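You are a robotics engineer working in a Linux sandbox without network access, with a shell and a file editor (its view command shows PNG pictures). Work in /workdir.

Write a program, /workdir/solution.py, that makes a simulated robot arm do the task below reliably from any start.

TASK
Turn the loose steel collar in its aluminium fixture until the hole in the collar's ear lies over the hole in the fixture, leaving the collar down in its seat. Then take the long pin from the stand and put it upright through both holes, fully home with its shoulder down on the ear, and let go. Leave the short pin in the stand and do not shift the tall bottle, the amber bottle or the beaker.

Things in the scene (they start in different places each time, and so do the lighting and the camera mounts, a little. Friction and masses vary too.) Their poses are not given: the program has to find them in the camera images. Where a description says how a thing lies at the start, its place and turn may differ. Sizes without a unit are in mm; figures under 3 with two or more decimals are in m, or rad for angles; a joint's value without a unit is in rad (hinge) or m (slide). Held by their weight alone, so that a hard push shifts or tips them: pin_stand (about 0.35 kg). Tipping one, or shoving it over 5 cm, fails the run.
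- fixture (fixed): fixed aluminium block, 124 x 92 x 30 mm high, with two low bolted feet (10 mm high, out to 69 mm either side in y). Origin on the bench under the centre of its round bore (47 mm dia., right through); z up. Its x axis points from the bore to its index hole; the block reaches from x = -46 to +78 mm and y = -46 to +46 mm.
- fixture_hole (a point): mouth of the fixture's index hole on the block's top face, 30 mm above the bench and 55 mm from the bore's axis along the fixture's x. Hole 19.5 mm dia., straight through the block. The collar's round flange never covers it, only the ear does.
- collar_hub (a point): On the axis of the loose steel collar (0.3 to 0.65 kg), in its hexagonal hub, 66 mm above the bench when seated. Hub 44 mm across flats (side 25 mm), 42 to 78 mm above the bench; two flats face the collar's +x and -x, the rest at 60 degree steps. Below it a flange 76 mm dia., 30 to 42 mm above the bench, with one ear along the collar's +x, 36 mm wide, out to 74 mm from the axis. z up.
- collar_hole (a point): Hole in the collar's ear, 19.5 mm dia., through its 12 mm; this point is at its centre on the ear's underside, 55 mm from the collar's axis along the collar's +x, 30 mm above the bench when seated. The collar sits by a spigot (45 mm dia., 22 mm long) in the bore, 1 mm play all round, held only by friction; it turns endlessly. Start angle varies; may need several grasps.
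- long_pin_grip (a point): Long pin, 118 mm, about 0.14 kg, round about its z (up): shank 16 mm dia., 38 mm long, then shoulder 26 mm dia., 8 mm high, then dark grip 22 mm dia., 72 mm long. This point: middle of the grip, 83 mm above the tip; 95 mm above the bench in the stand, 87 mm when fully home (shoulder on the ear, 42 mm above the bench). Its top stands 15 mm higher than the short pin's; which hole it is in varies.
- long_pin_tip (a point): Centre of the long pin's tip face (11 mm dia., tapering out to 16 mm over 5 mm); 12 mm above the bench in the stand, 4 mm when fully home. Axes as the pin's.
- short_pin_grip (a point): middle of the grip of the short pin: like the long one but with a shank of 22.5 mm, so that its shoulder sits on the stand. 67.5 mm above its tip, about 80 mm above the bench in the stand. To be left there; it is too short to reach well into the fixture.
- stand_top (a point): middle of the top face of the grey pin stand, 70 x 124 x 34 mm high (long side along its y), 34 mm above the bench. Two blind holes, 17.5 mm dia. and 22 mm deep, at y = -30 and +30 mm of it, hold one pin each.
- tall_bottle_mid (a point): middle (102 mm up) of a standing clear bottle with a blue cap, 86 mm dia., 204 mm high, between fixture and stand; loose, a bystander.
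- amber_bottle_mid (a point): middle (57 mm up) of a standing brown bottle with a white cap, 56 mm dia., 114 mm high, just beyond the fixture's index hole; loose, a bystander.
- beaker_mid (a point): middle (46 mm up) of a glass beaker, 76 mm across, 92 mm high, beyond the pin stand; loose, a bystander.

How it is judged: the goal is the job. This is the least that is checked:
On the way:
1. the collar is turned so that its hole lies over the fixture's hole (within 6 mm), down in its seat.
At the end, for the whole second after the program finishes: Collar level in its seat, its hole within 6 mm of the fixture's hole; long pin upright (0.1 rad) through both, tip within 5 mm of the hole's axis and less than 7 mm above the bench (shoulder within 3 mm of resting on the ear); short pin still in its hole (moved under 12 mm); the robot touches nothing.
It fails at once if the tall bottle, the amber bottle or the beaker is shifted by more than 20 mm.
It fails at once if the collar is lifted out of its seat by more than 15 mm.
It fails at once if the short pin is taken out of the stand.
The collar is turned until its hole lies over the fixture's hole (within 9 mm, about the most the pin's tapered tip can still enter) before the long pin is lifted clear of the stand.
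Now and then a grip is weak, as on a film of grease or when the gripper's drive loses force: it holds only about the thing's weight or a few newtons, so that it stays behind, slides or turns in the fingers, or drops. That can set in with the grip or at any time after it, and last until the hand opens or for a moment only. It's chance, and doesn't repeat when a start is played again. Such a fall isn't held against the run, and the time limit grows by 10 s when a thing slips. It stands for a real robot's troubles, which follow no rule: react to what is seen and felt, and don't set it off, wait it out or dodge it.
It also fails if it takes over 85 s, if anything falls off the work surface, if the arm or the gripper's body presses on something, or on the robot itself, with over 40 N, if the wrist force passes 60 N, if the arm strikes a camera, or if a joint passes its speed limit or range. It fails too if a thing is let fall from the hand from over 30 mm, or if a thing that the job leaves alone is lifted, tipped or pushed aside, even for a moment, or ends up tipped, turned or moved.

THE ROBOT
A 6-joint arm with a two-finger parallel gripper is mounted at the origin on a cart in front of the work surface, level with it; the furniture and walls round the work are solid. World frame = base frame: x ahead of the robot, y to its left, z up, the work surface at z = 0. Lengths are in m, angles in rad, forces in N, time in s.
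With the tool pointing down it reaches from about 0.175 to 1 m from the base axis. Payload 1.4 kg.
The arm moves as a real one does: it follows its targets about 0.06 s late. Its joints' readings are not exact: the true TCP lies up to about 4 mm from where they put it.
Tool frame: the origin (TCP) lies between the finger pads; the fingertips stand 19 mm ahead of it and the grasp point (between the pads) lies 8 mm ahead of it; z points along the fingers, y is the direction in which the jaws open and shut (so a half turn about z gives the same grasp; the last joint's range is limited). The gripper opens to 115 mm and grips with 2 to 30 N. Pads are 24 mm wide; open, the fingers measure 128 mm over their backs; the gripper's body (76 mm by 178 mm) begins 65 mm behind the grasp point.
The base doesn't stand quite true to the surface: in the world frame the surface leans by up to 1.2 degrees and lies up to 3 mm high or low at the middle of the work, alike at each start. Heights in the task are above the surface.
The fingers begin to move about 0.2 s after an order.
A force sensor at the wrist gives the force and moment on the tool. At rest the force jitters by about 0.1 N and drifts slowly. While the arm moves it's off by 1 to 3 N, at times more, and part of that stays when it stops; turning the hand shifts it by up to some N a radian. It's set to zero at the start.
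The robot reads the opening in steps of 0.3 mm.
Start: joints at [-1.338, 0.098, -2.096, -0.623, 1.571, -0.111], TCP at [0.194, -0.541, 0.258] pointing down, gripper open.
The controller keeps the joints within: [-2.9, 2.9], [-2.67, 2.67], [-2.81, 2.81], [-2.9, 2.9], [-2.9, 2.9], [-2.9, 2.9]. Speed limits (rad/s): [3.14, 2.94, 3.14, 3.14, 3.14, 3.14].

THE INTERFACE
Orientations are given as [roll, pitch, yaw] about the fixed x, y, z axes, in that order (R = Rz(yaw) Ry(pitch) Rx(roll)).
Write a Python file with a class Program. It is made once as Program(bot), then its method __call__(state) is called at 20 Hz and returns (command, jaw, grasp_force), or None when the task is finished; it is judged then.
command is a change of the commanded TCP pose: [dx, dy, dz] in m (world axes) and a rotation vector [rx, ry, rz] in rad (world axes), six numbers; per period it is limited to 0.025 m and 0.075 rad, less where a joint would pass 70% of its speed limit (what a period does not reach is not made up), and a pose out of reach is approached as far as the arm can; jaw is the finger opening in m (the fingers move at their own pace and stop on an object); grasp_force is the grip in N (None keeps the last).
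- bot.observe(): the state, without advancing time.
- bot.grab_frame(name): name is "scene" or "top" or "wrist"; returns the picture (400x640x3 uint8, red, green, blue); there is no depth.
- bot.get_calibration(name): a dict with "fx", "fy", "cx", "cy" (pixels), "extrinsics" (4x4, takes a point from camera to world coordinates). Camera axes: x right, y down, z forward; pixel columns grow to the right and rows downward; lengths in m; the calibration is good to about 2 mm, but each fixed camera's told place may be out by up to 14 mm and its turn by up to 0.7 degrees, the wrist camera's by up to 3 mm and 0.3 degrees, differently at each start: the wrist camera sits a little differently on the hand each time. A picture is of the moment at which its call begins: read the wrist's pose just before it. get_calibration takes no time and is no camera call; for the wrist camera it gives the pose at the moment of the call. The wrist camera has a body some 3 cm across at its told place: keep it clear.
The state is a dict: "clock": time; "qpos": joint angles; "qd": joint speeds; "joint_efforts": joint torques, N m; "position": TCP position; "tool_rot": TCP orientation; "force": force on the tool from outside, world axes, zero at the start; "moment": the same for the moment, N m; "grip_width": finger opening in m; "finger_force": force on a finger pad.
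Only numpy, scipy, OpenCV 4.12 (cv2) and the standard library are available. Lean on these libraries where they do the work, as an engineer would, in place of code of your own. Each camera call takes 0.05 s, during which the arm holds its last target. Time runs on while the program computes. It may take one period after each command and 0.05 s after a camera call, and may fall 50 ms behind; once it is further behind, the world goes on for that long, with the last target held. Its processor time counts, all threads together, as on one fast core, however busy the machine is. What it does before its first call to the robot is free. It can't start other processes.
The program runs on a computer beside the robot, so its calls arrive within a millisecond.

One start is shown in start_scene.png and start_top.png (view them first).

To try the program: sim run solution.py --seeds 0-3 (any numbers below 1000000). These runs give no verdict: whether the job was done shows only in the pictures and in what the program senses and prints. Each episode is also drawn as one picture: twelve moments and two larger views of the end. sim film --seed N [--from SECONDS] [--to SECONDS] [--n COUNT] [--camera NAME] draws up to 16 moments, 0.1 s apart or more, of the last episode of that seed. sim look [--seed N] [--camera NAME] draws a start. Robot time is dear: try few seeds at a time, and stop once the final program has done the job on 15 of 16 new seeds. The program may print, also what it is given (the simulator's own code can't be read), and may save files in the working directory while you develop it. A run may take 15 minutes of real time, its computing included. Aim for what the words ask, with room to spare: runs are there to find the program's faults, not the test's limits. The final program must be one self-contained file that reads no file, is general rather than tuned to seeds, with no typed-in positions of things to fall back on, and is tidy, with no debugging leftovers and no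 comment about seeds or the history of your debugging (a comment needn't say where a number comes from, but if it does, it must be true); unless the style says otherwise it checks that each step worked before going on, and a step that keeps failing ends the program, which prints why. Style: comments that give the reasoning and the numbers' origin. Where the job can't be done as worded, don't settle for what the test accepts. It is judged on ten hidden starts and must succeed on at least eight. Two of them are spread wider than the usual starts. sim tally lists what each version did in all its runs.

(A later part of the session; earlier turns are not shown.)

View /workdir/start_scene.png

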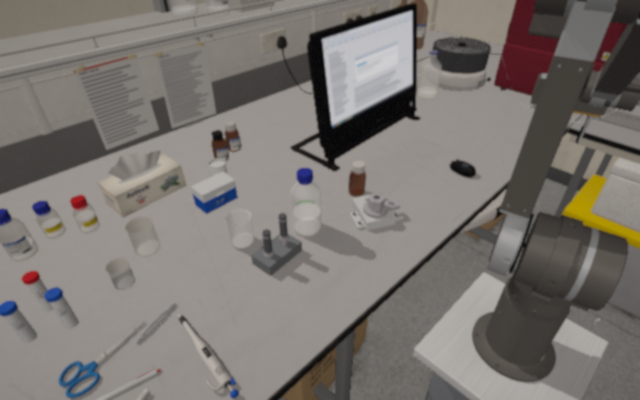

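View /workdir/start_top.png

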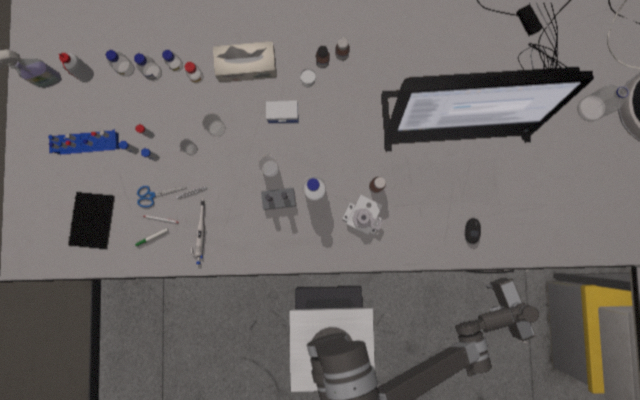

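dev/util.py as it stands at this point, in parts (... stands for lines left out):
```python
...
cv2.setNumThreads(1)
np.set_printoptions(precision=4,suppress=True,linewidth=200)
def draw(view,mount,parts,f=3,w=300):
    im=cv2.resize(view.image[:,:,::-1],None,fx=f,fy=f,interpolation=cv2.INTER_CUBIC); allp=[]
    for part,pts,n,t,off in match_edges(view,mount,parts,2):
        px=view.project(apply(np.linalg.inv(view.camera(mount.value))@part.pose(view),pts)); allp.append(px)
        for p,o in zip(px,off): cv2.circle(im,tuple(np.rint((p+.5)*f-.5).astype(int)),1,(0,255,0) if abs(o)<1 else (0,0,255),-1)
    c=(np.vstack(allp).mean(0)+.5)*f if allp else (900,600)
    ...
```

```bash
cd /workdir; cp solution.py dev/v1.py; cat > solution.py <<'E'
"""Turn the collar until its ear's hole lies over the fixture's hole, then put the long pin through both.

Everything is found with the wrist camera: roughly by matching outlines in three pictures from high up, then
closely by fitting the parts' known edges to pictures from nearby. The same fit finds the camera's mounting error
and the bench's lean. Each step is checked by sight or feel and done again if a grip has slipped.

Shapes are built in mm from the task's description; all else is in m, rad, N and s. A pose is a 4x4 matrix or a
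six-vector (x, y, z, yaw, lean about x, lean about y). Steps are generators that yield one command per period.
"""
from collections import namedtuple

import cv2
import numpy as np
from scipy.optimize import least_squares
from scipy.spatial.transform import Rotation

cv2.setNumThreads(1)  # The time of all threads counts, so more of them gain nothing.

MM = 1e-3


# ---------------------------------------------------------------------------------------------------- geometry

def pose(xyz=(0, 0, 0), yaw=0.0, lean=(0, 0)):
    """Turned by yaw about z, then leaned by a rotation vector in the parent's xy plane."""
    c, s = np.cos(yaw), np.sin(yaw)
    T = np.eye(4)
    T[:3, :3] = cv2.Rodrigues(np.array([lean[0], lean[1], 0.0]))[0] @ [[c, -s, 0], [s, c, 0], [0, 0, 1]]
    T[:3, 3] = xyz
    return T


def pose6(v):
    return pose(v[:3], v[3], v[4:6])


def tool_pose(state):
    T = pose(state["position"])
    T[:3, :3] = Rotation.from_euler("xyz", state["tool_rot"]).as_matrix()
    return T


def apply(T, points):
    return np.asarray(points) @ T[:3, :3].T + T[:3, 3]


def wrap(angle):
    return (angle + np.pi) % (2 * np.pi) - np.pi


def heading(angle):
    return np.array([np.cos(angle), np.sin(angle)])


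def polygon(radius, sides, phase=0.0):
    return radius * heading(phase + 2 * np.pi * np.arange(sides) / sides).T


def rectangle(x0, x1, y0, y1):
    return np.array([[x0, y0], [x1, y0], [x1, y1], [x0, y1]], float)


# ------------------------------------------------------------------------------------------------------ shapes

class Shape:
    """A part as the camera sees it: edges to match, and convex solids that hide edges."""

    SPACING = 3.0

    def __init__(self):
        self.points, self.tangents = np.zeros((0, 3)), np.zeros((0, 3))
        self.rods, self.solids = [], []

    def _add(self, xy, direction, z):
        self.points = np.r_[self.points, np.c_[xy, np.full(len(xy), z)] * MM]
        self.tangents = np.r_[self.tangents, np.c_[direction, np.zeros(len(xy))]]

    def outline(self, corners, z, closed=True):
        corners = np.asarray(corners, float)
        for a, b in list(zip(corners, np.roll(corners, -1, 0)))[:None if closed else -1]:
            length = np.linalg.norm(b - a)
            u = np.arange(self.SPACING, length - 1, self.SPACING)[:, None] / length
            self._add(a + u * (b - a), np.tile((b - a) / length, (len(u), 1)), z)
        return self

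    def circle(self, radius, z, centre=(0, 0), gap=0.0):
        """gap: half the angle that is left out about +x."""
        unit = polygon(1, max(int(2 * np.pi * radius / self.SPACING), 30))
        unit = unit[unit[:, 0] <= np.cos(gap)]
        self._add(centre + radius * unit, unit[:, ::-1] * [-1, 1], z)
        return self

    def prism(self, corners, z0, z1):
        """Solid over an anticlockwise polygon, shrunk a little so that it does not hide its own edges."""
        normals = (np.roll(corners, -1, 0) - corners)[:, ::-1] * [1, -1]
        normals /= np.linalg.norm(normals, axis=1)[:, None]
        faces = np.r_[np.c_[normals, np.zeros(len(normals))], [[0, 0, 1], [0, 0, -1]]]
        self.solids.append((faces, (np.r_[(normals * corners).sum(1), z1, -z0] - 0.1) * MM))
        return self

    def rod(self, radius, z0, z1):
        """Cylinder about z; where its two side edges lie depends on the eye."""
        self.rods.append((radius, z0, z1))
        return self.prism(polygon(radius, 20), z0, z1)

    def edges(self, eye):
        points, tangents = [self.points], [self.tangents]
        for radius, z0, z1 in self.rods:
            z = np.arange(z0 + 2, z1 - 1, self.SPACING)
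            spread = np.arccos(min(radius * MM / np.hypot(*eye[:2]), 1.0))
            for angle in np.arctan2(eye[1], eye[0]) + np.array([-spread, spread]):
                points.append(np.c_[np.tile(radius * heading(angle), (len(z), 1)), z] * MM)
                tangents.append(np.tile([0, 0, 1.0], (len(z), 1)))
        return np.vstack(points), np.vstack(tangents)

    def hides(self, points, eye):
        """Which sight lines from the points to the eye pass through a solid."""
        hidden = np.zeros(len(points), bool)
        for faces, offsets in self.solids:
            rate = (eye - points) @ faces.T + 1e-12
            t = (offsets - points @ faces.T) / rate
            hidden |= np.where(rate < 0, t, 0).max(1).clip(0) < np.where(rate > 0, t, 1).min(1)
        return hidden


def pin_shape(shank):
    """Origin at the tip. Read off pictures: the grip is dark from 5.5 mm above the shoulder, with a light ring
    3 mm wide whose middle is 12 mm below the top."""
    shoulder, top = shank + 8, shank + 80
    shape = Shape().rod(8, 5, shank).rod(13, shank, shoulder).rod(11, shoulder, top)
    for radius, z in ((13, shank), (13, shoulder), (11, shoulder + 5.5), (11, top - 13.5), (11, top - 10.5), (11, top)):
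        shape.circle(radius, z)
    return shape


def lying_pin_outline(z):
    """The long pin from above as it lies along x, origin at its middle."""
    side = np.array([(-54, 8), (-21, 8), (-21, 13), (-13, 13), (-13, 11), (59, 11)])
    return Shape().outline(np.r_[side * [1, -1], side[::-1]], z, closed=False)


# Read off pictures, not given in the task: the feet are 68 mm long, the hub's dark centre is 20 mm across.
BLOCK, STAND_TOP = rectangle(-46, 78, -46, 46), rectangle(-35, 35, -62, 62)
FOOT = np.array([(-34, 46), (-34, 69), (34, 69), (34, 46)])
EAR_EDGE = [(34, -18), (74, -18), (74, 18), (34, 18)]
HEXAGON = polygon(22 / np.cos(np.pi / 6), 6, np.pi / 6)

FIXTURE = (Shape().outline(BLOCK, 30).circle(9.75, 30, (55, 0)).prism(BLOCK, 0, 30)
           .outline(FOOT, 10, closed=False).outline(-FOOT, 10, closed=False))
COLLAR = (Shape().circle(38, 42, gap=0.55).circle(9.75, 42, (55, 0)).outline(EAR_EDGE, 42, closed=False)
          .circle(10, 78).outline(HEXAGON, 77.5)
          .prism(polygon(38, 20), 30, 42).prism(rectangle(0, 74, -18, 18), 30, 42).prism(HEXAGON, 42, 77.5))
STAND = Shape().outline(STAND_TOP, 34).prism(STAND_TOP, 0, 34)
LONG_PIN, SHORT_PIN = pin_shape(38), pin_shape(22.5)

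HOLE_X = 0.055        # from the bore to the index hole
TIP_IN_STAND = 0.012  # heights of the long pin's tip above the bench
TIP_HOME = 0.004
EAR_TOP = 0.042


# ------------------------------------------------------------------------------------------------------ seeing

class View:
    """One wrist picture with the pose it was taken from."""

    def __init__(self, image, calibration, state):
        self.smooth = cv2.GaussianBlur(image.astype(np.float32), (0, 0), 0.6)
        self.K = np.array([[calibration["fx"], 0, calibration["cx"]],
                           [0, calibration["fy"], calibration["cy"]], [0, 0, 1]])
        self.tool = tool_pose(state)
        self.mount = np.linalg.inv(self.tool) @ calibration["extrinsics"]
        # Pixels that show the scene: not the border, the gripper's body (the lowest rows) or a finger.
        self.free = np.zeros(image.shape[:2], np.uint8)
        self.free[4:-50, 4:-4] = 1
        inner = state["grip_width"] / 2 / MM - 2
        for side in (-1, 1):
            corners = [(x * half_width, side * (inner + y), z) for x in (-1, 1)
                       for half_width, z, thickness in ((12, 22, 11), (18, -55, 20)) for y in (0, thickness)]
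            pixels = self.project(apply(np.linalg.inv(self.mount), np.array(corners) * MM))
            cv2.fillConvexPoly(self.free, cv2.convexHull(pixels.astype(np.int32)), 0)
        # An error in a plane's height shifts slanted sight lines most, so the picture's sides count less.
        slant = (np.arange(image.shape[1]) - calibration["cx"]) / calibration["fx"]
        self.trust = (self.free * np.exp(-3 * slant ** 2)).astype(np.float32)

    def camera(self, mount_error):
        """The camera's pose in the world; the error shifts it and turns it about its own centre, in tool axes."""
        T = pose6(mount_error)
        T[:3, 3] += self.mount[:3, 3] - T[:3, :3] @ self.mount[:3, 3]
        return self.tool @ T @ self.mount

    def project(self, points):
        p = points @ self.K.T
        return p[:, :2] / np.maximum(p[:, 2:], 1e-3)

    @staticmethod
    def sample(picture, pixels):
        return cv2.remap(picture, pixels.astype(np.float32), None, cv2.INTER_LINEAR)

    def edge_offsets(self, pixels, normals, reach):
        """Distance along each normal to the likeliest edge within reach, in pixels; NaN where there is none."""
        steps = np.arange(-reach - 1, reach + 1.01, 0.5)
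        line = pixels[:, None] + steps[None, :, None] * normals[:, None]
        along = (normals[:, ::-1] * [-1, 1])[:, None]
        left, middle, right = (self.sample(self.smooth, line + k * along) for k in (-1.2, 0, 1.2))
        mean = (left + middle + right) / 3
        across = np.linalg.norm(mean[:, 2:] - mean[:, :-2], axis=2)
        sideways = np.linalg.norm(right - left, axis=2)[:, 2:-2] / 2.4
        before, here, after, steps = across[:, :-2], across[:, 1:-1], across[:, 2:], steps[2:-2]
        # An edge is a peak of slope, above the sensor's noise, that runs the way the model's edge does.
        peak = (here >= before) & (here > after) & (here > 3.0) & (sideways < 0.5 * here)
        merit = peak * here / (here + 8) * np.exp(-0.5 * (steps / (0.7 * reach)) ** 2)
        best = np.arange(len(pixels)), merit.argmax(1)
        curve = np.minimum(before[best] - 2 * here[best] + after[best], -1e-6)
        return np.where(peak[best], steps[best[1]] + 0.25 * (before[best] - after[best]) / curve, np.nan)


Sighting = namedtuple("Sighting", "score place yaw")


class EdgeMap:
    """Edge directions on planes parallel to a frame's xy plane, averaged over views. Edges that truly lie at a
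    plane's height coincide there; shadows and things at other heights smear out. What an earlier map of the
    same area showed can be taken off, which leaves only what is new."""

    def __init__(self, views, mount, frame, half_size, cell, earlier=None):
        self.views, self.mount_error, self.frame, self.cell = views, mount.value.copy(), frame, cell
        self.origin = -np.array(half_size)
        self.size = tuple(int(2 * h / cell) + 1 for h in half_size)
        self.earlier, self.planes = earlier, {}

    def plane(self, z):
        """Cos and sin of twice the edge's angle (light-dark equals dark-light), saturated so faint edges count."""
        if z not in self.planes:
            total, weights = 0, 0
            for view in self.views:
                T = np.linalg.inv(view.camera(self.mount_error)) @ self.frame
                H = view.K @ np.c_[T[:3, :2] * self.cell, apply(T, [*self.origin, z])]
                flat, weight = (cv2.warpPerspective(p, H, self.size, flags=cv2.INTER_LINEAR | cv2.WARP_INVERSE_MAP)
                                for p in (view.smooth, view.trust))
                gx, gy = (cv2.Scharr(flat, cv2.CV_32F, *d, scale=1 / 32) for d in ((1, 0), (0, 1)))
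                xx, yy, xy = (cv2.transform(g, np.ones((1, 3))) for g in (gx * gx, gy * gy, gx * gy))
                total = total + np.dstack([yy - xx, -2 * xy]) * (weight / (xx + yy + 10))[..., None]
                weights = weights + weight
            self.planes[z] = cv2.GaussianBlur(total / (weights[..., None] + 0.05), (0, 0), 0.6)
            if self.earlier:
                self.planes[z] -= self.earlier.plane(z)
        return self.planes[z]

    def match(self, shape, yaw=0.0):
        """Mean agreement (-1 to 1) of a shape's edges, all at one height, with each cell as the shape's origin."""
        cells = np.rint(apply(pose(yaw=yaw), shape.points)[:, :2] / self.cell).astype(int)
        r = int(np.abs(cells).max())
        angles = np.arctan2(shape.tangents[:, 1], shape.tangents[:, 0]) + yaw
        template = np.zeros((2 * r + 1, 2 * r + 1, 2), np.float32)
        np.add.at(template, (cells[:, 1] + r, cells[:, 0] + r), heading(2 * angles).T / len(cells))
        padded = cv2.copyMakeBorder(self.plane(shape.points[0, 2]), r, r, r, r, cv2.BORDER_CONSTANT)
        return cv2.matchTemplate(padded, template, cv2.TM_CCORR)

    def peaks(self, scores, yaws=(0.0,), count=1, apart=0.04):
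        """The best separate placements in a stack of score maps, one map for each yaw."""
        scores = np.array(scores)
        best, found = scores.max(0), []
        for _ in range(count):
            _, score, _, cell = cv2.minMaxLoc(best)
            place = apply(self.frame, [*(self.origin + np.array(cell) * self.cell), 0])
            found.append(Sighting(score, place, yaws[scores[:, cell[1], cell[0]].argmax()]))
            cv2.circle(best, cell, int(apart / self.cell), -9, -1)
        return found

    def within(self, place, radius):
        """Mask of the cells near a place."""
        cell = (apply(np.linalg.inv(self.frame), place)[:2] - self.origin) / self.cell
        mask = np.zeros(self.size[::-1], np.float32)
        return cv2.circle(mask, tuple(np.rint(cell).astype(int)), int(radius / self.cell), 1, -1)


def turns(degrees, step=6):
    return np.radians(np.arange(0, degrees, step))


def find_fixture(edges):
    collar = (edges.match(Shape().circle(10, 78)) + edges.match(Shape().circle(38, 42))) / 2
    top = Shape().outline(BLOCK, 30).circle(9.75, 30, (55, 0))
    return edges.peaks([(edges.match(top, yaw) + collar) / 2 for yaw in turns(360)], turns(360), 2)


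def find_stand(edges, fixture):
    """The stand's outline with a pin's top over each hole; which pin is which is left to the close views."""
    long_top, short_top = (cv2.dilate(edges.match(Shape().circle(11, z)), None) for z in (130, 114.5))
    elsewhere, scores = 1 - edges.within(fixture, 0.11), []
    for yaw in turns(180):
        shift = np.rint(0.030 / edges.cell * heading(-yaw)).astype(int)  # rows, columns
        pins = np.maximum(*(np.roll(long_top, s, (0, 1)) + np.roll(short_top, -s, (0, 1)) for s in (shift, -shift)))
        scores.append((0.6 * edges.match(STAND, yaw) + 0.2 * pins) * elsewhere)
    return edges.peaks(scores, turns(180), 3)


def find_tall_bottle(views, near):
    """Where the blue cap stands (in pictures about 46 mm across, its middle 194 mm up); None if it is not seen."""
    places = []
    for view in views:
        red, green, blue = cv2.split(view.smooth)
        mask = ((blue > 1.45 * np.maximum(red, green)) & (blue > 30)).astype(np.uint8)
        camera = view.camera(np.zeros(6))
        _, _, stats, centres = cv2.connectedComponentsWithStats(mask)
        for (x, y, w, h, area), centre in zip(stats[1:], centres[1:]):
            ray = camera[:3, :3] @ np.linalg.solve(view.K, [*centre, 1])
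            depth = (0.194 - camera[2, 3]) / ray[2]
            size = area / (np.pi * (0.023 * view.K[0, 0] / depth) ** 2)
            if 0.7 < size < 2.2 and area > 0.6 * w * h and min(x, y) > 0 and x + w < mask.shape[1]:
                places.append((camera[:3, 3] + depth * ray) * [1, 1, 0])
    places = np.reshape(places, (-1, 3))
    distances = np.linalg.norm(places - near, axis=1)
    if not np.any(distances < 0.35):
        return None
    return places[np.linalg.norm(places - places[distances.argmin()], axis=1) < 0.03].mean(0)


def find_low_bystanders(edges, fixture, stand, tall_bottle):
    """The amber bottle by its cap (about 40 mm across) beyond the index hole; the beaker by its rim and its
    bottom near the stand."""
    beyond_hole = apply(pose(fixture.place, fixture.yaw), [0.16, 0, 0])
    cap = edges.match(Shape().circle(20, 114)) * edges.within(beyond_hole, 0.075)
    glass = edges.match(Shape().circle(37.5, 92)) + edges.match(Shape().circle(35, 3))
    glass *= edges.within(stand.place, 0.22)
    for place in (stand.place, fixture.place, tall_bottle):
        glass *= 1 - edges.within(place, 0.07)
    return edges.peaks([cap])[0].place, edges.peaks([glass])[0].place


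def find_ear(views, mount, fixture, expected=None):
    """The collar's angle in the fixture. Steel on aluminium is faint, so an expected angle gets a head start."""
    ear = Shape().circle(9.75, 42, (55, 0)).outline(EAR_EDGE, 42, closed=False)
    edges = EdgeMap(views, mount, fixture.pose(), (0.085, 0.085), 1.5 * MM)
    angles = wrap(turns(360, 2))
    cells = np.array([apply(pose(yaw=a), ear.points)[:, :2] - edges.origin for a in angles]) / edges.cell
    field = View.sample(edges.plane(ear.points[0, 2]), cells)
    double = 2 * (np.arctan2(ear.tangents[:, 1], ear.tangents[:, 0]) + angles[:, None])
    scores = (field[..., 0] * np.cos(double) + field[..., 1] * np.sin(double)).mean(1)
    if expected is not None:
        scores += 0.15 * (np.abs(wrap(angles - expected)) < 0.06)
    return angles[scores.argmax()]


class Part:
    """A shape with a pose in its parent's frame; the parent is a part, the hand ("tool") or the world (None).
    slack is the standard deviation of each of the six numbers about its start; 0 holds it fixed in a fit."""

    def __init__(self, shape, parent, start, slack):
        self.shape, self.parent = shape, parent
        self.restart(start, slack)

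    def restart(self, start, slack=None):
        self.start, self.value = np.array(start, float), np.array(start, float)
        if slack is not None:
            self.slack = np.array(slack, float)

    def pose(self, tool=None):
        if self.parent is None:
            return pose6(self.value)
        return (tool if self.parent == "tool" else self.parent.pose(tool)) @ pose6(self.value)


def match_edges(view, mount, part, others, reach):
    """A part's visible edge points, their normals in the picture, where along those normals the picture has its
    edges, and how far that is from the model's (NaN: no edge). None if nothing of the part can be seen."""
    camera, frame = view.camera(mount.value), part.pose(view.tool)
    points, tangents = part.shape.edges(apply(np.linalg.inv(frame), camera[:3, 3]))
    T = np.linalg.inv(camera) @ frame
    pixels = view.project(apply(T, points))
    along = view.project(apply(T, points + tangents * MM)) - pixels
    seen = view.sample(view.free, pixels[None])[0] > 0
    for other in {part, *others}:
        to_other = np.linalg.inv(other.pose(view.tool))
        seen &= ~other.shape.hides(apply(to_other @ frame, points), apply(to_other, camera[:3, 3]))
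    if not seen.any():
        return None
    normals = along[seen, ::-1] * [-1, 1] / np.linalg.norm(along[seen], axis=1)[:, None]
    offsets = view.edge_offsets(pixels[seen], normals, reach)
    return points[seen], normals, (pixels[seen] * normals).sum(1) + offsets, offsets


def support(views, mount, part, others=(), within=1.0):
    """The share of a part's visible edge points that have an edge of the picture within so many pixels."""
    found = [match_edges(view, mount, part, others, within + 1) for view in views]
    offsets = np.concatenate([[]] + [f[3] for f in found if f])
    return np.sum(np.abs(offsets) < within) / max(len(offsets), 20)


def fit(views, mount, parts, free=None, reaches=(6, 4, 2.5, 2), others=()):
    """Moves the free parts (the camera's mount may be one) until the parts' edges lie on the pictures' edges,
    matching anew within a shrinking reach. The other parts only hide edges. Returns each part's support."""
    free, scene = free or parts, [*parts, *others]
    masks = [part.slack > 0 for part in free]
    splits = np.cumsum([mask.sum() for mask in masks])[:-1]

    def assign(x):
        for part, mask, numbers in zip(free, masks, np.split(x, splits)):
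            part.value[mask] = part.start[mask] + numbers * part.slack[mask]

    def residuals(x, matches, scale):
        assign(x)
        errors = [[]]
        for view, part, (points, normals, targets, _) in matches:
            T = np.linalg.inv(view.camera(mount.value)) @ part.pose(view.tool)
            errors.append((view.project(apply(T, points)) * normals).sum(1) - targets)
        r = np.nan_to_num(np.concatenate(errors)) / scale
        # Cauchy loss on the edges, since some are matched to shadows; the priors stay quadratic.
        return np.r_[np.sign(r) * np.sqrt(np.log1p(r * r)) * scale, x]

    x = np.concatenate([(p.value - p.start)[mask] / p.slack[mask] for p, mask in zip(free, masks)])
    for reach in reaches:
        matches = [(view, part, found) for view in views for part in parts
                   if (found := match_edges(view, mount, part, scene, reach))]
        x = least_squares(residuals, x, args=(matches, reach / 4), max_nfev=4, x_scale="jac").x
        assign(x)
    return [support(views, mount, part, scene) for part in parts]


def best_fit(views, mount, part, free, starts, others=(), tries=3):
    """Fits one part from the most promising of many starts (each: a six-vector for every free part), keeps the
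    best outcome and returns its support."""
    def begin(start):
        for member, v in zip(free, start):
            member.restart(v)

    def promise(start):
        begin(start)
        return support(views, mount, part, others, 2.0)

    outcomes = []
    for start in sorted(starts, key=promise, reverse=True)[:tries]:
        begin(start)
        outcomes.append((fit(views, mount, [part], free, (4, 2.5, 2), others)[0], [m.value.copy() for m in free]))
    share, values = max(outcomes, key=lambda outcome: outcome[0])
    begin(values)
    return share


# ----------------------------------------------------------------------------------------------------- the arm

PERIOD = 0.05
OPEN = 0.115
GRIP_FORCE = 30.0    # the most there is: steel takes it, and it leaves the widest margin against slipping
WRIST_RANGE = 2.75   # the last joint stops at 2.9
DOWN = np.diag([1.0, -1, -1, 1])

# Link lengths, fitted to the robot's own readings of joints and TCP.
SHOULDER_HEIGHT, UPPER_ARM, FOREARM, WRIST_LINK, HAND_LENGTH, SIDE_OFFSET = 0.277, 0.4344, 0.4439, 0.1684, 0.1929, 0.0639


def hand_pose(v):
    """Tool pose of a six-vector; with no lean the tool points straight down."""
    return pose6(v) @ DOWN


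def arm_shape(tool):
    """For a tool pose: the first and last joint's angles, and balls (centres, radii) that cover the wrist and
    the forearm. The radii are judged from pictures."""
    x, z = tool[:3, 0], tool[:3, 2]
    wrist = tool[:3, 3] - HAND_LENGTH * z
    first = np.arctan2(wrist[1], wrist[0]) - np.arcsin(min(SIDE_OFFSET / np.hypot(*wrist[:2]), 1))
    out, left = np.r_[heading(first), 0], np.r_[heading(first + np.pi / 2), 0]
    link = np.cross(z, left)
    link /= np.linalg.norm(link)
    last = np.arctan2(np.cross(link, x) @ z, link @ x)
    housing = wrist - WRIST_LINK * link
    r, h = housing @ out, housing[2] - SHOULDER_HEIGHT
    span = np.hypot(r, h)
    rise = np.arctan2(h, r) + np.arccos(np.clip((UPPER_ARM ** 2 + span ** 2 - FOREARM ** 2) / (2 * UPPER_ARM * span), -1, 1))
    elbow = UPPER_ARM * np.cos(rise) * out + [0, 0, SHOULDER_HEIGHT + UPPER_ARM * np.sin(rise)]
    centres = np.r_[np.linspace(wrist + 0.04 * z, wrist - 0.03 * z, 3), np.linspace(wrist, housing, 6),
                    np.linspace(housing - SIDE_OFFSET * left, elbow, 9), [housing]]
    return first, last, centres, np.r_[np.full(9, 0.035), np.full(10, 0.045)]


def hand_vector(tool):
    """Six-vector of a tool pose, with the turn of yaw that the wrist's range allows."""
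    R = (tool @ DOWN)[:3, :3]
    lean = np.array([-R[1, 2], R[0, 2]]) / np.sinc(np.arccos(min(R[2, 2], 1)) / np.pi)
    flat = pose(lean=lean)[:3, :3].T @ R
    first, last, _, _ = arm_shape(tool)
    return np.r_[tool[:3, 3], first - last + wrap(np.arctan2(flat[1, 0], flat[0, 0]) - first + last), lean]


def box_points(half_x, half_y, z0, z1, centre=(0, 0)):
    """Points at most 20 mm apart through a box given in mm."""
    axes = [np.linspace(a, b, int(abs(b - a) / 20) + 2) for a, b in ((-half_x, half_x), (-half_y, half_y), (z0, z1))]
    return (np.stack(np.meshgrid(*axes), -1).reshape(-1, 3) + [*centre, 0]) * MM


# The gripper's body (76 x 178 mm, from 57 mm behind the TCP) and the wrist camera, in the tool's frame.
BODY_POINTS = np.r_[box_points(38, 89, -57, -135), box_points(20, 20, -111, -150, (67.5, 12))]


def finger_points(jaw):
    """The fingers are 6.5 mm thick at the tips and grow towards the body."""
    half = jaw / 2 / MM
    return np.r_[box_points(11, half + 7, 19, 0), box_points(13, half + 11, -10, -25), box_points(16, half + 18, -40, -57)]


class Obstacle:
    """An upright box with rounded corners (a cylinder if it has only a radius), standing at a frame."""

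    def __init__(self, frame, height, radius=0.0, half_size=(0, 0)):
        self.place, self.to_local = frame[:3, 3], np.linalg.inv(frame)
        self.height, self.radius, self.half_size = height, radius, half_size

    def distance(self, points):
        p = apply(self.to_local, points)
        beyond = np.abs(p[:, :2]) - self.half_size
        side = np.linalg.norm(beyond.clip(0), axis=1) + beyond.max(1).clip(max=0) - self.radius
        above = p[:, 2] - self.height
        return np.hypot(side.clip(0), above.clip(0)) + np.maximum(side, above).clip(max=0)


def smooth_step(u):
    """Minimum-jerk profile; the arm overshoots by some mm if it is stopped more abruptly."""
    u = np.clip(u, 0, 1)
    return u ** 3 * (10 - 15 * u + 6 * u * u)


def plan_path(start, waypoints, speed=0.45, accel=1.6, bow=(0, 0)):
    """A target for each period along legs from rest to rest. Each leg sets off a little before the last has
    ended, which rounds the corner. The second leg bulges sideways by bow."""
    legs, end_time, last = [], 0.0, start
    for i, end in enumerate(waypoints):
        delta, bulge = end - last, np.r_[bow, np.zeros(4)] * (i == 1)
        # A radian counts as 0.32 m, which keeps turns under the 1.5 rad/s that a command may ask for.
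        length = np.hypot(np.linalg.norm(delta[:3]) + np.linalg.norm(bulge),
                          0.32 * (abs(delta[3]) + np.linalg.norm(delta[4:])))
        duration = max(1.875 * length / speed, np.sqrt(5.77 * length / accel), PERIOD)  # the profile's peaks
        begin = end_time - (0.3 * min(duration, legs[-1][1]) if legs else 0)
        legs.append((begin, duration, delta, bulge))
        end_time, last = begin + duration, end
    times = np.arange(1, np.ceil(end_time / PERIOD) + 1)[:, None] * PERIOD
    path = start
    for begin, duration, delta, bulge in legs:
        s = smooth_step((times - begin) / duration)
        path = path + s * delta + 4 * s * (1 - s) * bulge
    return path


# ----------------------------------------------------------------------------------------------------- the job

# Three pictures from 0.59 m up cover the part of the bench in front of the robot; more are taken if need be.
SURVEY_SPOTS = [(0.52, -0.24), (0.52, 0.0), (0.52, 0.24)]
SPARE_SPOTS = [(0.54, 0.44), (0.64, 0.14), (0.62, -0.14), (0.50, -0.44)]
SURVEY_HEIGHT = 0.46
SURVEY_AREA = (pose((0.54, 0, 0)), (0.26, 0.60), 2.5 * MM)  # centre, half size, cell
FAR_LIMIT = 0.80     # the hand stays over the surveyed area

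PASS_LEVEL = 0.140   # sideways moves keep above all but the tall bottle; the highest of the rest is a pin, 130 mm
HUB_GRASP = 0.076    # TCP height: 21 mm of the pads on the hub, the gripper's body 19 mm above the amber bottle
HUB_JAW = 0.070      # the hub is 51 mm over its corners
PIN_GRASP = 0.090    # from the tip to the TCP: the pads lie on the grip with their whole length
PIN_JAW = 0.040
SEEN = 0.5           # support from which a fit is believed


class Failure(Exception):
    """A step keeps failing or cannot be done; this ends the program."""


class PinLost(Exception):
    """The pin is not where it should be; it has to be found and taken again."""


class Program:
    def __init__(self, bot):
        self.bot = bot
        self.state = bot.observe()
        self.target = hand_vector(tool_pose(self.state))
        self.jaw = OPEN
        # The mount's slack allows for its stated 3 mm and 0.3 degrees.
        self.mount = Part(Shape(), None, np.zeros(6), [2 * MM] * 3 + [0.004] * 3)
        self.bench = np.eye(4)
        self.obstacles = {"robot base": Obstacle(np.eye(4), 0.36, 0.10)}
        self.survey_spots, self.survey_map = [], None
        self.fixture = self.collar = self.stand = self.short_pin = None
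        self.pin = None               # the long pin where it stands or lies
        self.pivot = self.held = None  # while it is held: its axis between the pads, and the pin along that axis
        self.steps = self.job()

    def __call__(self, state):
        self.state = state
        try:
            return next(self.steps, None)
        except Failure as failure:
            self.say(f"giving up: {failure}")
            return None

    def say(self, text):
        print(f"{self.state['clock']:5.1f} s  {text}")

    def job(self):
        fixtures, stands = yield from self.survey()
        yield from self.measure_fixture(fixtures)
        yield from self.align_collar()
        yield from self.measure_stand(stands)
        for _ in range(4):
            try:
                if not self.pin_is_home():
                    yield from self.take_pin()
                    yield from self.insert_pin()
                    yield from self.check_pin()
                self.say("done: the pin is home and the hand is clear")
                return
            except PinLost as reason:
                self.say(reason)
                yield from self.find_pin()
        if not self.pin_is_home():
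            raise Failure("the pin was not brought home in four tries")

    # ------------------------------------------------------------------------------------------------ motion

    def measured(self):
        return hand_vector(tool_pose(self.state))

    def command(self, v):
        if self.held and self.state["grip_width"] < 0.014:  # less than the shank's 16 mm
            raise PinLost("the fingers have closed on nothing")
        turn = Rotation.from_matrix(pose6(v)[:3, :3] @ pose6(self.target)[:3, :3].T).as_rotvec()
        change = np.r_[v[:3] - self.target[:3], turn]
        self.target = np.array(v)
        return change, self.jaw, GRIP_FORCE

    def wait(self, seconds):
        for _ in range(round(seconds / PERIOD)):
            yield self.command(self.target)

    def settle(self):
        for _ in range(12):
            yield from self.wait(PERIOD)
            if np.abs(self.state["qd"]).max() < 0.015:
                break

    def move(self, *waypoints, limit=20.0, **pace):
        """Returns False, and stays where the hand is, if the force on it changes by more than limit."""
        rest = self.state["force"]
        for v in plan_path(self.target, waypoints, **pace):
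            if np.linalg.norm(self.state["force"] - rest) > limit:
                yield self.command(self.target + np.clip(self.measured() - self.target, -0.014, 0.014))
                return False
            yield self.command(v)
        return True

    def shift(self, offset, **pace):
        return (yield from self.move(self.target + np.r_[offset, 0, 0, 0], **pace))

    def arrive(self, goal):
        """Takes up what is left between the goal and the measured pose (sag, friction in the joints)."""
        for _ in range(3):
            yield from self.settle()
            error = goal - self.measured()
            if np.linalg.norm(error[:3]) < 0.8 * MM and np.linalg.norm(error[3:]) < 0.005:
                break
            yield from self.move(self.target + error, limit=6.0)

    def set_jaw(self, width):
        """Orders the fingers and waits until they have stopped; they set off 0.2 s late."""
        self.jaw = width
        yield from self.wait(0.3)
        for _ in range(20):
            before = self.state["grip_width"]
            yield from self.wait(0.1)
            if abs(self.state["grip_width"] - before) < 0.4 * MM:
                break

    def give_way(self, rest, dead_band):
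        """A step along the force on the hand, so that the stiff arm does not fight what it holds. The dead band
        covers the sensor's error while moving."""
        force = self.state["force"] - rest
        size = max(np.linalg.norm(force), 1e-6)
        return force / size * np.clip((size - dead_band) * 0.04 * MM, 0, 0.5 * MM)

    def load_points(self):
        """Points along the held pin in the tool's frame."""
        return apply(self.held.pose(np.eye(4)), box_points(9, 9, 0, 118)) if self.held else np.zeros((0, 3))

    def clearance(self, v, jaw, ignore=(), load=np.zeros((0, 3))):
        """Least distance from the arm, the hand and a load to the obstacles, and (the fingers and load excepted)
        to the bench. Negative if the wrist cannot turn that far."""
        tool = hand_pose(v)
        _, last, centres, radii = arm_shape(tool)
        if abs(last) > WRIST_RANGE:
            return -1.0
        solid = np.r_[centres, apply(tool, BODY_POINTS)]
        points = np.r_[solid, apply(tool, np.r_[finger_points(jaw), load])]
        radii = np.r_[radii, np.zeros(len(points) - len(radii))]
        gaps = [o.distance(points) - radii for name, o in self.obstacles.items() if name not in ignore]
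        gaps += [apply(np.linalg.inv(self.bench), solid)[:, 2] - radii[:len(solid)], FAR_LIMIT - points[:, 0] - radii]
        return min(gap.min() for gap in gaps)

    def lowest_point(self, v):
        return apply(hand_pose(v), np.r_[BODY_POINTS, finger_points(self.jaw), self.load_points()])[:, 2].min()

    def travel(self, goal, bow=(0, 0), **pace):
        """Up, across and down; across at the lowest level at which everything is passed with 20 mm to spare."""
        s = np.linspace(0, 1, 15)[:, None]
        across = self.target + s * (goal - self.target) + 4 * s * (1 - s) * np.r_[bow, np.zeros(4)]
        jaw, load = max(self.jaw, self.state["grip_width"]), self.load_points()
        level = max(PASS_LEVEL + v[2] - self.lowest_point(v) for v in across)
        for level in level + np.arange(0, 0.2, 0.03):
            a, b = (np.r_[v[:2], max(v[2], level), v[3:]] for v in (self.target, goal))
            across[:, 2] = np.linspace(a[2], b[2], len(across))
            if all(self.clearance(v, jaw, ["robot base"], load) > 0.02 for v in across):
                break
        if not (yield from self.move(a, b, goal, bow=bow, **pace)):
            raise Failure("the hand met something on its way")

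    def on_bench(self, place, yaw=0.0):
        """The frame of a thing that stands on the bench under a place."""
        local = apply(np.linalg.inv(self.bench), place) * [1, 1, 0]
        return pose(apply(self.bench, local), yaw, self.lean())

    def lean(self):
        return np.array([-self.bench[1, 2], self.bench[0, 2]])

    def look(self):
        yield from self.settle()
        self.state = self.bot.observe()
        calibration = self.bot.get_calibration("wrist")
        return View(self.bot.grab_frame("wrist"), calibration, self.state)

    def look_at(self, place, yaw, back, height):
        """A picture of a place with the TCP at a height and set back from it. The camera rides 67 mm ahead of
        the TCP, so the less the setback, the more slanted the view."""
        azimuth = np.arctan2(place[1], place[0])
        yaw = np.clip(yaw, azimuth - 2.4, azimuth + 2.2)
        v = np.r_[place[:2] - back * heading(yaw), height, yaw, self.lean()]
        self.jaw = OPEN
        while v[2] < 0.3 and self.clearance(v, OPEN) < 0.02:
            v[2] += 0.01
        yield from self.travel(v)
        return (yield from self.look())

    # ---------------------------------------------------------------------------------------- finding things

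    def look_from(self, spots):
        views = []
        for x, y in spots:
            yield from self.travel(np.array([x, y, SURVEY_HEIGHT, 0, 0, 0]))
            views.append((yield from self.look()))
        return views

    def survey(self):
        """Finds everything roughly; returns the likeliest sightings of the fixture and the stand."""
        views = []
        for spots in (SURVEY_SPOTS, SPARE_SPOTS):
            self.survey_spots += spots
            views += yield from self.look_from(spots)
            edges = self.survey_map = EdgeMap(views, self.mount, *SURVEY_AREA)
            fixtures = find_fixture(edges)
            stands = find_stand(edges, fixtures[0].place)
            tall = find_tall_bottle(views, (fixtures[0].place + stands[0].place) / 2)
            self.say(f"DBG survey {fixtures} {stands} {tall}")
            if tall is not None and min(fixtures[0].score, stands[0].score) > 0.4:
                break
        if tall is None:
            raise Failure("the tall bottle is not to be seen, so no move near the bench is safe")
        amber, beaker = find_low_bystanders(edges, fixtures[0], stands[0], tall)
        # The tall bottle is taken at its full width up to the cap.
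        self.obstacles.update({"tall bottle": Obstacle(pose(tall), 0.204, 0.043),
                               "amber bottle": Obstacle(pose(amber), 0.114, 0.028),
                               "beaker": Obstacle(pose(beaker), 0.092, 0.040)})
        self.say(f"DBG amber {amber} beaker {beaker}")
        return fixtures, stands

    def measure_fixture(self, sightings):
        """Views from two heights and three turns of the hand tell the camera's mounting error from the fixture's
        place: the one turns with the hand, the other does not."""
        for _, place, yaw in sightings:
            self.fixture = Part(FIXTURE, None, [*place, yaw, 0, 0], [0.02, 0.02, 0.01, 0.2, 0.02, 0.02])
            self.collar = Part(COLLAR, self.fixture, np.zeros(6), [MM, MM, 0, 0.2, 0, 0])
            parts, views = [self.fixture, self.collar], []
            for turn, back, height in ((0, 0.03, 0.28), (0.8, 0.02, 0.18), (-0.8, 0.02, 0.18)):
                views.append((yield from self.look_at(place, turn, back, height)))
            for some, free in ((views[:1], parts), (views, parts + [self.mount])):
                self.collar.restart([0, 0, 0, find_ear(views, self.mount, self.fixture), 0, 0])
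                shares = fit(some, self.mount, parts, free)
            self.say(f"DBG fixture {shares} {self.fixture.value} {self.collar.value} {self.mount.value}")
            if min(shares) > SEEN:
                break
            self.mount.restart(np.zeros(6))
        else:
            raise Failure("the fixture was not found")
        self.bench = self.fixture.pose()
        for name in ("tall bottle", "amber bottle", "beaker"):
            old = self.obstacles[name]
            self.obstacles[name] = Obstacle(self.on_bench(old.place), old.height, old.radius)
        self.obstacles.update(block=Obstacle(self.bench @ pose((0.016, 0, 0)), 0.030, half_size=(0.062, 0.046)),
                              feet=Obstacle(self.bench, 0.016, half_size=(0.034, 0.069)),
                              hub=Obstacle(self.bench, 0.078, 0.026))

    def refit_fixture(self, views, others=()):
        """The arm's readings err differently from pose to pose, so the fixture is placed anew from each."""
        self.fixture.restart(self.fixture.value, [2 * MM, 2 * MM, MM, 0.005, 0, 0])
        shares = fit(views, self.mount, [self.fixture, self.collar], reaches=(4, 2.5, 2), others=others)
        self.say(f"DBG refit {shares} {self.fixture.value - self.fixture.start} {self.collar.value} {self.hole_offset()}")
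        if min(shares) < SEEN:
            self.fixture.restart(self.fixture.start)
            self.collar.restart(self.collar.start)
        return min(shares) >= SEEN

    def measure_collar(self, expected):
        views = []
        for turn in (0, -np.sign(self.target[3])):
            views.append((yield from self.look_at(self.fixture.value, self.target[3] + turn, 0.02, 0.17)))
            self.collar.restart([0, 0, 0, find_ear(views, self.mount, self.fixture, expected), 0, 0])
            seen = self.refit_fixture(views)
            if seen and (len(views) > 1 or abs(wrap(self.collar.value[3] - expected)) < 0.05):
                return
        raise Failure("the collar cannot be made out in its seat")

    def measure_stand(self, sightings):
        """Tells the pins apart by fitting them both ways round. The 15 mm between their heights shows as several
        pixels in a slanted view; views are added until one way is clearly the better."""
        for _, place, yaw in sightings:
            yaw, views = wrap(2 * yaw) / 2, []
            for turn, back, height in ((0, 0.02, 0.25), (0, -0.03, 0.18), (0.8, -0.03, 0.18), (-0.8, -0.03, 0.18)):
                views.append((yield from self.look_at(place, yaw + turn, back, height)))
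                if len(views) < 2:
                    continue
                worse, better = sorted((self.fit_stand(views, place, yaw, side) for side in (1, -1)), key=lambda f: f[0])
                if better[0] > SEEN and better[0] > worse[0] + 0.1:
                    _, self.stand, self.pin, self.short_pin = better
                    self.obstacles.update({"stand": Obstacle(self.stand.pose(), 0.034, half_size=(0.035, 0.062)),
                                           "short pin": Obstacle(self.short_pin.pose(), 0.103, 0.013)})
                    return
                if better[0] < 0.7 * SEEN:
                    break
        raise Failure("the stand was not found, or its pins cannot be told apart")

    def fit_stand(self, views, place, yaw, side):
        stand = Part(STAND, None, [*self.on_bench(place)[:3, 3], yaw, *self.lean()], [0.02, 0.02, 0.005, 0.2, 0.003, 0.003])
        pins = [Part(shape, stand, [0, y, TIP_IN_STAND, 0, 0, 0], [0.5 * MM, 0.5 * MM, 0, 0, 0.005, 0.005])
                for shape, y in ((LONG_PIN, side * 0.030), (SHORT_PIN, -side * 0.030))]
        fit(views, self.mount, [stand], reaches=(6, 4), others=pins)
        shares = fit(views, self.mount, [stand, *pins], reaches=(3, 2))
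        self.say(f"DBG stand {shares} {stand.value} {pins[0].value} {pins[1].value}")
        return np.mean(shares[1:]), stand, *pins

    # -------------------------------------------------------------------------------------------- the collar

    def hole_offset(self):
        """From the fixture's hole to the ear's, in the fixture's frame."""
        return apply(pose6(self.collar.value), [HOLE_X, 0, 0]) - [HOLE_X, 0, 0]

    def align_collar(self):
        """The pin has 1.75 mm of room in each hole. The collar's 1 mm of play cannot be turned away."""
        for grasps in range(9):
            offset = np.linalg.norm(self.hole_offset())
            if offset < 1.5 * MM or (offset < 2.5 * MM and abs(wrap(self.collar.value[3])) < 0.015):
                self.say(f"the holes are {offset / MM:.1f} mm apart after {grasps} grasp(s)")
                return
            yaw, turn = self.plan_turn()
            turned = yield from self.turn_collar(yaw, turn)
            yield from self.measure_collar(self.collar.value[3] + turned)
        raise Failure("the collar's hole would not come over the fixture's")

    def over_hub(self, yaw, height=HUB_GRASP):
        return np.r_[apply(self.fixture.pose(), [0, 0, height]), yaw, self.lean()]

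    def plan_turn(self):
        """The grasp on a pair of flats (yaw, turn) that brings the collar furthest towards the hole while the
        hand stays clear of the bottles and the wrist within its range."""
        wanted = wrap(-self.collar.value[3])
        azimuth = np.arctan2(self.fixture.value[1], self.fixture.value[0])
        yaws = azimuth + np.radians(np.arange(-178, 165, 3))
        gaps = [self.clearance(self.over_hub(yaw), HUB_JAW, ["block", "feet", "hub"]) for yaw in yaws]
        flats = wrap(self.fixture.value[3] + self.collar.value[3]) + np.radians(np.arange(-390, 391, 60))
        steps = np.linspace(0, wanted, 60)
        for margin in (0.012, 0.008, 0.004, 0.0):
            options = []
            for yaw in flats:
                least = np.minimum.accumulate(np.interp(yaw + steps, yaws, gaps, -1, -1))
                n = np.count_nonzero(least > margin) - 1
                if n > 0 and abs(steps[n]) >= min(abs(wanted), 0.25):
                    options.append((abs(steps[n]) + 5 * min(least[n], 0.04) - 0.03 * abs(yaw - self.target[3]), yaw, steps[n], least[n]))
            if options:
                self.say(f"DBG plan {wanted} {max(options)}")
                return max(options)[1:3]
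        raise Failure("the bottles leave no room to turn the collar")

    def turn_collar(self, yaw, turn):
        """One grasp; returns how far the hand turned with the flats between its pads."""
        self.jaw = HUB_JAW
        yield from self.travel(self.over_hub(yaw, HUB_GRASP + 0.03))
        if (yield from self.move(self.over_hub(yaw), accel=0.8, limit=8.0)):
            yield from self.arrive(self.over_hub(yaw))
            rest, given = self.state["force"], np.zeros(6)
            yield from self.set_jaw(0.03)
            for v in plan_path(self.target, [self.target + [0, 0, 0, turn, 0, 0]], speed=0.42, accel=0.8):
                # Fingers that are forced apart are riding over the hub's corners.
                if abs(self.state["grip_width"] - 0.044) > 2.5 * MM or np.linalg.norm(self.state["force"] - rest) > 25:
                    self.say("the grip on the hub is not sound; letting go")
                    break
                given[:3] += self.give_way(rest, 4.0)
                yield self.command(v + given)
            yield from self.settle()
            self.say(f"DBG turned {self.state['grip_width']} {self.state['finger_force']} {self.state['force'] - rest} {given}")
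            yield from self.set_jaw(HUB_JAW)
        turned = self.target[3] - yaw
        yield from self.shift([0, 0, 0.03])
        return turned

    # ----------------------------------------------------------------------------------------------- the pin

    def tip_in_fixture(self, pin):
        """The pin's tip, measured from the bench under the index hole."""
        return (np.linalg.inv(self.fixture.pose()) @ pin.pose(tool_pose(self.state)))[:3, 3] - [HOLE_X, 0, 0]

    def pin_is_home(self):
        """Heights seen by the camera are good to a mm or two."""
        return self.pin.parent is self.fixture and self.pin.value[2] < TIP_HOME + 0.003

    def upright_grasps(self):
        """Tool poses along the pin's axis, each with a penalty."""
        for spin in turns(360, 10):
            tool = self.pin.pose() @ pose((0, 0, PIN_GRASP), spin) @ DOWN
            yield tool, 0.003 * abs(hand_vector(tool)[3] - self.target[3])

    def lying_grasps(self):
        """A lying pin has to be turned by 90 degrees. The hand shares that out: it leans towards the pin's top to
        pick it up, and the other way to put it in. The fingertips stay 3 mm above what the pin lies on."""
        pin = self.pin.pose()
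        axis = pin[:3, 2]
        jaws = np.cross(axis, self.bench[:3, 2])
        jaws /= np.linalg.norm(jaws)
        up = np.cross(jaws, axis)
        for slant in np.radians([45, 55, 65]):
            z = -np.cos(slant) * axis - np.sin(slant) * up
            for along in (0.075, 0.090, 0.105):
                for y in (jaws, -jaws):
                    tool = pose(apply(pin, [0, 0, along]) + 3 * MM * up - 0.012 * z)
                    tool[:3, :3] = np.c_[np.cross(y, z), y, z]
                    camera_sees_tip = tool[:3, 0] @ axis < 0
                    yield tool, 0.01 * slant + 0.1 * (along - 0.075) + 0.006 * (not camera_sees_tip)

    def insertion_pose(self, in_hand, spin, height):
        """Hand pose that puts a pin, held as in_hand, upright over the holes with its tip at a height."""
        tip = self.hole_offset() / 2 + [HOLE_X, 0, height]
        return hand_vector(self.fixture.pose() @ pose(tip, spin) @ np.linalg.inv(in_hand))

    def best_spin(self, in_hand, yaw):
        """(room, spin): the turn about the pin's axis that leaves the hand most room at the holes."""
        options = []
        for spin in turns(360, 15):
            v = self.insertion_pose(in_hand, spin, TIP_HOME)
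            room = self.clearance(v, PIN_JAW)
            options.append((min(room, 0.025) - 0.003 * abs(v[3] - yaw), room, spin))
        return max(options)[1:]

    def plan_grasp(self):
        upright = self.pin.pose()[2, 2] > 0.9
        options = []
        for tool, penalty in self.upright_grasps() if upright else self.lying_grasps():
            v = hand_vector(tool)
            room = min(self.clearance(v + [0, 0, rise, 0, 0, 0], PIN_JAW) for rise in (0, 0.04))
            options.append((min(room, 0.025) - penalty, room, v))
        for _, room, v in sorted(options, key=lambda option: -option[0]):
            if room > 0 and self.best_spin(np.linalg.inv(hand_pose(v)) @ self.pin.pose(), v[3])[0] > 0.003:
                self.say(f"DBG grasp {room} {v}")
                return v
        raise Failure("the pin lies where the hand cannot take it without touching something else")

    def take_pin(self):
        grasp = self.plan_grasp()
        self.jaw = PIN_JAW
        yield from self.travel(grasp + [0, 0, 0.05, 0, 0, 0])
        yield from self.arrive(grasp + [0, 0, 0.05, 0, 0, 0])
        if (yield from self.move(grasp, accel=0.5, limit=6.0)):
            yield from self.arrive(grasp)
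        elif self.state["position"][2] > grasp[2] + 0.005:
            raise PinLost("the fingers met something on their way to the pin")
        yield from self.set_jaw(0.005)
        if abs(self.state["grip_width"] - 0.022) > 2.5 * MM:
            raise PinLost("the fingers have not closed on the pin's grip")

        # The pads fix the pin's axis in the tool's xz plane; it can slip along that axis and swing in that plane.
        in_hand = np.linalg.inv(tool_pose(self.state)) @ self.pin.pose()
        along = (np.array([0, 0, 0.008]) - in_hand[:3, 3]) @ in_hand[:3, 2]
        x, _, z = apply(in_hand, [0, 0, along])
        swing = np.arctan2(in_hand[0, 2], in_hand[2, 2])
        self.pivot = Part(Shape(), "tool", [x, 0, z, 0, 0, swing], [MM, 0.3 * MM, 0, 0, 0, 0.01])
        self.held = Part(LONG_PIN, self.pivot, [0, 0, -along, 0, 0, 0], [0, 0, 0.005, 0, 0, 0])

        # The first 14 mm show whether the pin comes along, while its tip is still in the stand's 22 mm hole.
        lift = 0.014 * (self.pin.pose() if self.pin.pose()[2, 2] > 0.9 else self.bench)[:3, 2]
        yield from self.shift(lift, accel=0.4)
        slip = self.measure_held((yield from self.look()))
        if slip > 4 * MM or self.state["finger_force"] < GRIP_FORCE / 2:
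            yield from self.shift(-lift * max(1 - slip / 0.014, 0), accel=0.4, limit=5.0)
            raise PinLost("the grip on the pin is weak; it is set down again")
        yield from self.shift(lift, accel=0.6)

    def measure_held(self, view):
        """Finds the pin between the fingers; returns how far it has slipped since it was last seen."""
        free = [self.pivot, self.held]
        pivot, held = (part.value.copy() for part in free)
        before = self.held.pose(np.eye(4))[:3, 3]
        share = best_fit([view], self.mount, self.held, free, [(pivot, held)])
        self.say(f"DBG held {share} {self.pivot.value} {self.held.value}")
        if share < 0.65:
            starts = [(pivot + [0, 0, 0, 0, 0, swing], held + [0, 0, slide, 0, 0, 0])
                      for swing in (0, -0.08, 0.08, -0.2, 0.2) for slide in np.arange(-0.048, 0.02, 0.003)]
            share = best_fit([view], self.mount, self.held, free, [(pivot, held)] + starts)
            self.say(f"DBG held wide {share} {self.pivot.value} {self.held.value}")
        if share < 0.8 * SEEN:  # The fingers still feel the pin, so the last estimate is the best there is.
            self.pivot.restart(pivot)
            self.held.restart(held)
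        return np.linalg.norm(self.held.pose(np.eye(4))[:3, 3] - before)

    def plan_bow(self, goal):
        """A sideways bulge of the carry that keeps the pin from passing over the bystanders, where it would do
        harm if it fell, and from passing nearer the bench's front edge than need be."""
        a, b = self.target[:2], goal[:2]
        s = np.linspace(0, 1, 25)[:, None]
        side = (b - a)[::-1] * [-1, 1] / max(np.linalg.norm(b - a), 0.2)

        def cost(bow):
            track = a + s * (b - a) + 4 * s * (1 - s) * bow
            gaps = np.array([np.linalg.norm(track - o.place[:2], axis=1).min() - o.radius for o in
                             (self.obstacles[name] for name in ("tall bottle", "amber bottle", "beaker"))])
            return (0.06 - gaps).clip(0).sum() + 0.5 * (min(a[0], b[0]) - track[:, 0].min()) + 0.2 * np.linalg.norm(bow)

        return min((k * side for k in np.linspace(-0.16, 0.16, 17)), key=cost)

    def insert_pin(self):
        def hold_at(height):
            return self.insertion_pose(self.held.pose(np.eye(4)), spin, height)

        _, spin = self.best_spin(self.held.pose(np.eye(4)), self.target[3])
        high = hold_at(PASS_LEVEL)
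        yield from self.travel(high, self.plan_bow(high), accel=1.2)
        self.measure_held((yield from self.look()))
        for _ in range(4):
            yield from self.move(hold_at(EAR_TOP + 0.012), accel=1.0, limit=8.0)
            view = yield from self.look()
            self.measure_held(view)
            self.collar.restart(self.collar.value)
            self.refit_fixture([view], [self.held])
            yield from self.move(hold_at(EAR_TOP + 0.005), limit=8.0)
            yield from self.arrive(hold_at(EAR_TOP + 0.005))
            pressed = yield from self.press_down(EAR_TOP + 0.005 - TIP_HOME)
            slip = self.measure_held((yield from self.look()))
            tip = self.tip_in_fixture(self.held)
            self.say(f"DBG pressed {pressed} {tip} {slip}")
            if tip[2] < TIP_HOME + (0.005 if pressed else 0.003):
                yield from self.let_go()
                return
            self.say(f"the pin has stopped {(tip[2] - TIP_HOME) / MM:.0f} mm short; drawing back")
        yield from self.move(hold_at(EAR_TOP + 0.012), accel=1.0)
        raise Failure("the pin will not go through the holes")

    def press_down(self, depth):
        """Lowers the pin, giving way sideways as its taper finds the holes. True if it has met a firm stop (8 N)
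        before 4 mm more than the depth."""
        rest, gone = self.state["force"], 0.0
        down = -self.bench[:3, 2]
        while gone < depth + 0.004:
            push = -(self.state["force"] - rest) @ down
            if push > 8:
                return True
            step = (1.2 * MM if gone < depth - 0.004 else 0.6 * MM) * np.clip(1.3 - push / 6, 0.2, 1)
            sideways = self.give_way(rest - push * down, 1.5)
            gone += step
            yield self.command(self.target + np.r_[sideways + step * down, 0, 0, 0])
        return False

    def let_go(self):
        """Opens the fingers and draws them straight up, clear of the pin."""
        self.held = self.pivot = None
        yield from self.set_jaw(PIN_JAW)
        yield from self.shift([0, 0, 0.06])

    def find_in_hole(self, views, parent, place, heights):
        """Looks for the pin standing in a hole, where it may lean; sets self.pin and returns True if it is there."""
        pin = Part(LONG_PIN, parent, np.zeros(6), [0.7 * MM, 0.7 * MM, 0.005 * (len(heights) > 1), 0, 0.02, 0.02])
        leans = [(0, 0), *polygon(0.04, 6), *polygon(0.08, 12)]
        starts = [[[*place[:2], height, 0, *lean]] for height in heights for lean in leans]
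        share = best_fit(views, self.mount, pin, [pin], starts[:1], [self.collar, self.short_pin])
        if share < 0.7:
            share = best_fit(views, self.mount, pin, [pin], starts, [self.collar, self.short_pin])
        self.say(f"DBG in hole {share} {pin.value}")
        if share > SEEN:
            self.pin = pin
        return share > SEEN

    def look_into(self, parent, place):
        """Two slanted views of a hole from different sides."""
        views = []
        for turn in (0, -0.9 * np.sign(self.target[3] + 1e-9)):
            views.append((yield from self.look_at(apply(parent.pose(), place), self.target[3] + turn, -0.02, 0.19)))
        return views

    def find_in_fixture(self):
        views = yield from self.look_into(self.fixture, [HOLE_X, 0, 0])
        self.collar.restart(self.collar.value)
        self.refit_fixture(views, [Part(LONG_PIN, self.fixture, [HOLE_X, 0, TIP_HOME, 0, 0, 0], np.zeros(6))])
        return self.find_in_hole(views, self.fixture, [HOLE_X, 0], np.linspace(TIP_HOME, EAR_TOP, 7))

    def check_pin(self):
        if not (yield from self.find_in_fixture()) or not self.pin_is_home():
            raise PinLost("the pin is not seen to be home")

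    def find_pin(self):
        """Looks in the hole that the hand was over, if any, and then over the whole bench."""
        lost_at = self.state["position"]
        yield from self.let_go()
        stand_hole = self.short_pin.start[:3] * [0, -1, 0]
        if np.linalg.norm((apply(self.stand.pose(), stand_hole) - lost_at)[:2]) < 0.05:
            views = yield from self.look_into(self.stand, stand_hole)
            fit(views, self.mount, [self.stand, self.short_pin])
            if self.find_in_hole(views, self.stand, stand_hole, [TIP_IN_STAND]):
                return
        if np.linalg.norm((apply(self.fixture.pose(), [HOLE_X, 0, 0]) - lost_at)[:2]) < 0.08:
            if (yield from self.find_in_fixture()):
                return
        yield from self.find_fallen_pin()
        if np.linalg.norm((self.fixture.value[:3] - lost_at)[:2]) < 0.15:  # It may have struck the collar.
            yield from self.measure_collar(0.0)
            yield from self.align_collar()

    def find_fallen_pin(self):
        """Repeats the survey from the same poses, so that the bench's clutter and the arm's shadow cancel, then
        looks closely at what is new and shaped like the pin."""
        spots = sorted(self.survey_spots, key=lambda spot: spot[1], reverse=bool(self.target[1] > 0))
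        edges = EdgeMap((yield from self.look_from(spots)), Part(None, None, np.zeros(6), 0), *SURVEY_AREA, self.survey_map)
        levels = (12, 44, 54)  # its axis in mm: on the bench, on the block or the stand, on the collar
        outlines = [lying_pin_outline(level) for level in levels[:2]]
        scores = [edges.match(outline, yaw) for outline in outlines for yaw in turns(360, 9)]
        for sighting in edges.peaks(scores, np.tile(turns(360, 9), 2), 3, 0.07):
            self.say(f"DBG fallen {sighting}")
            views = []
            for back, height in ((0.09, 0.22), (0.0, 0.18)):
                views.append((yield from self.look_at(sighting.place, 0.0, back, height)))
            frame = self.on_bench(sighting.place)
            close = EdgeMap(views, self.mount, frame, (0.11, 0.11), 1.5 * MM)
            starts = []
            for level in levels:
                outline = lying_pin_outline(level)
                for _, place, yaw in close.peaks([close.match(outline, yaw) for yaw in turns(360)], turns(360), 3, 0.008):
                    starts += [[[*(place + level * MM * frame[:3, 2]), yaw + flip, *self.lean()]] for flip in (0, np.pi)]
            middle = Part(Shape(), None, np.zeros(6), [0.005, 0.005, 0.005, 0.1, 0.1, 0.1])
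            pin = Part(LONG_PIN, middle, [-0.059, 0, 0, 0, 0, np.pi / 2], np.zeros(6))
            share = best_fit(views, self.mount, pin, [middle], starts, [self.fixture, self.collar, self.stand, self.short_pin], 4)
            self.say(f"DBG fallen fit {share} {middle.value}")
            if share > SEEN:
                self.pin = pin
                return
        raise Failure("the fallen pin was not found")
E
python3 - <<'E'
s=open('/workdir/dev/util.py').read()
s=s.replace("cv2.resize(view.image[:,:,::-1]","cv2.resize(view.smooth.astype(np.uint8)[:,:,::-1]").replace("    for part,pts,n,t,off in match_edges(view,mount,parts,2):\n","    for part in parts:\n        r=match_edges(view,mount,part,parts,2)\n        if not r: continue\n        pts,n,t,off=r\n").replace("part.pose(view)","part.pose(view.tool)")
open('/workdir/dev/util.py','w').write(s)
E
bash dev/run.sh 20-22
```

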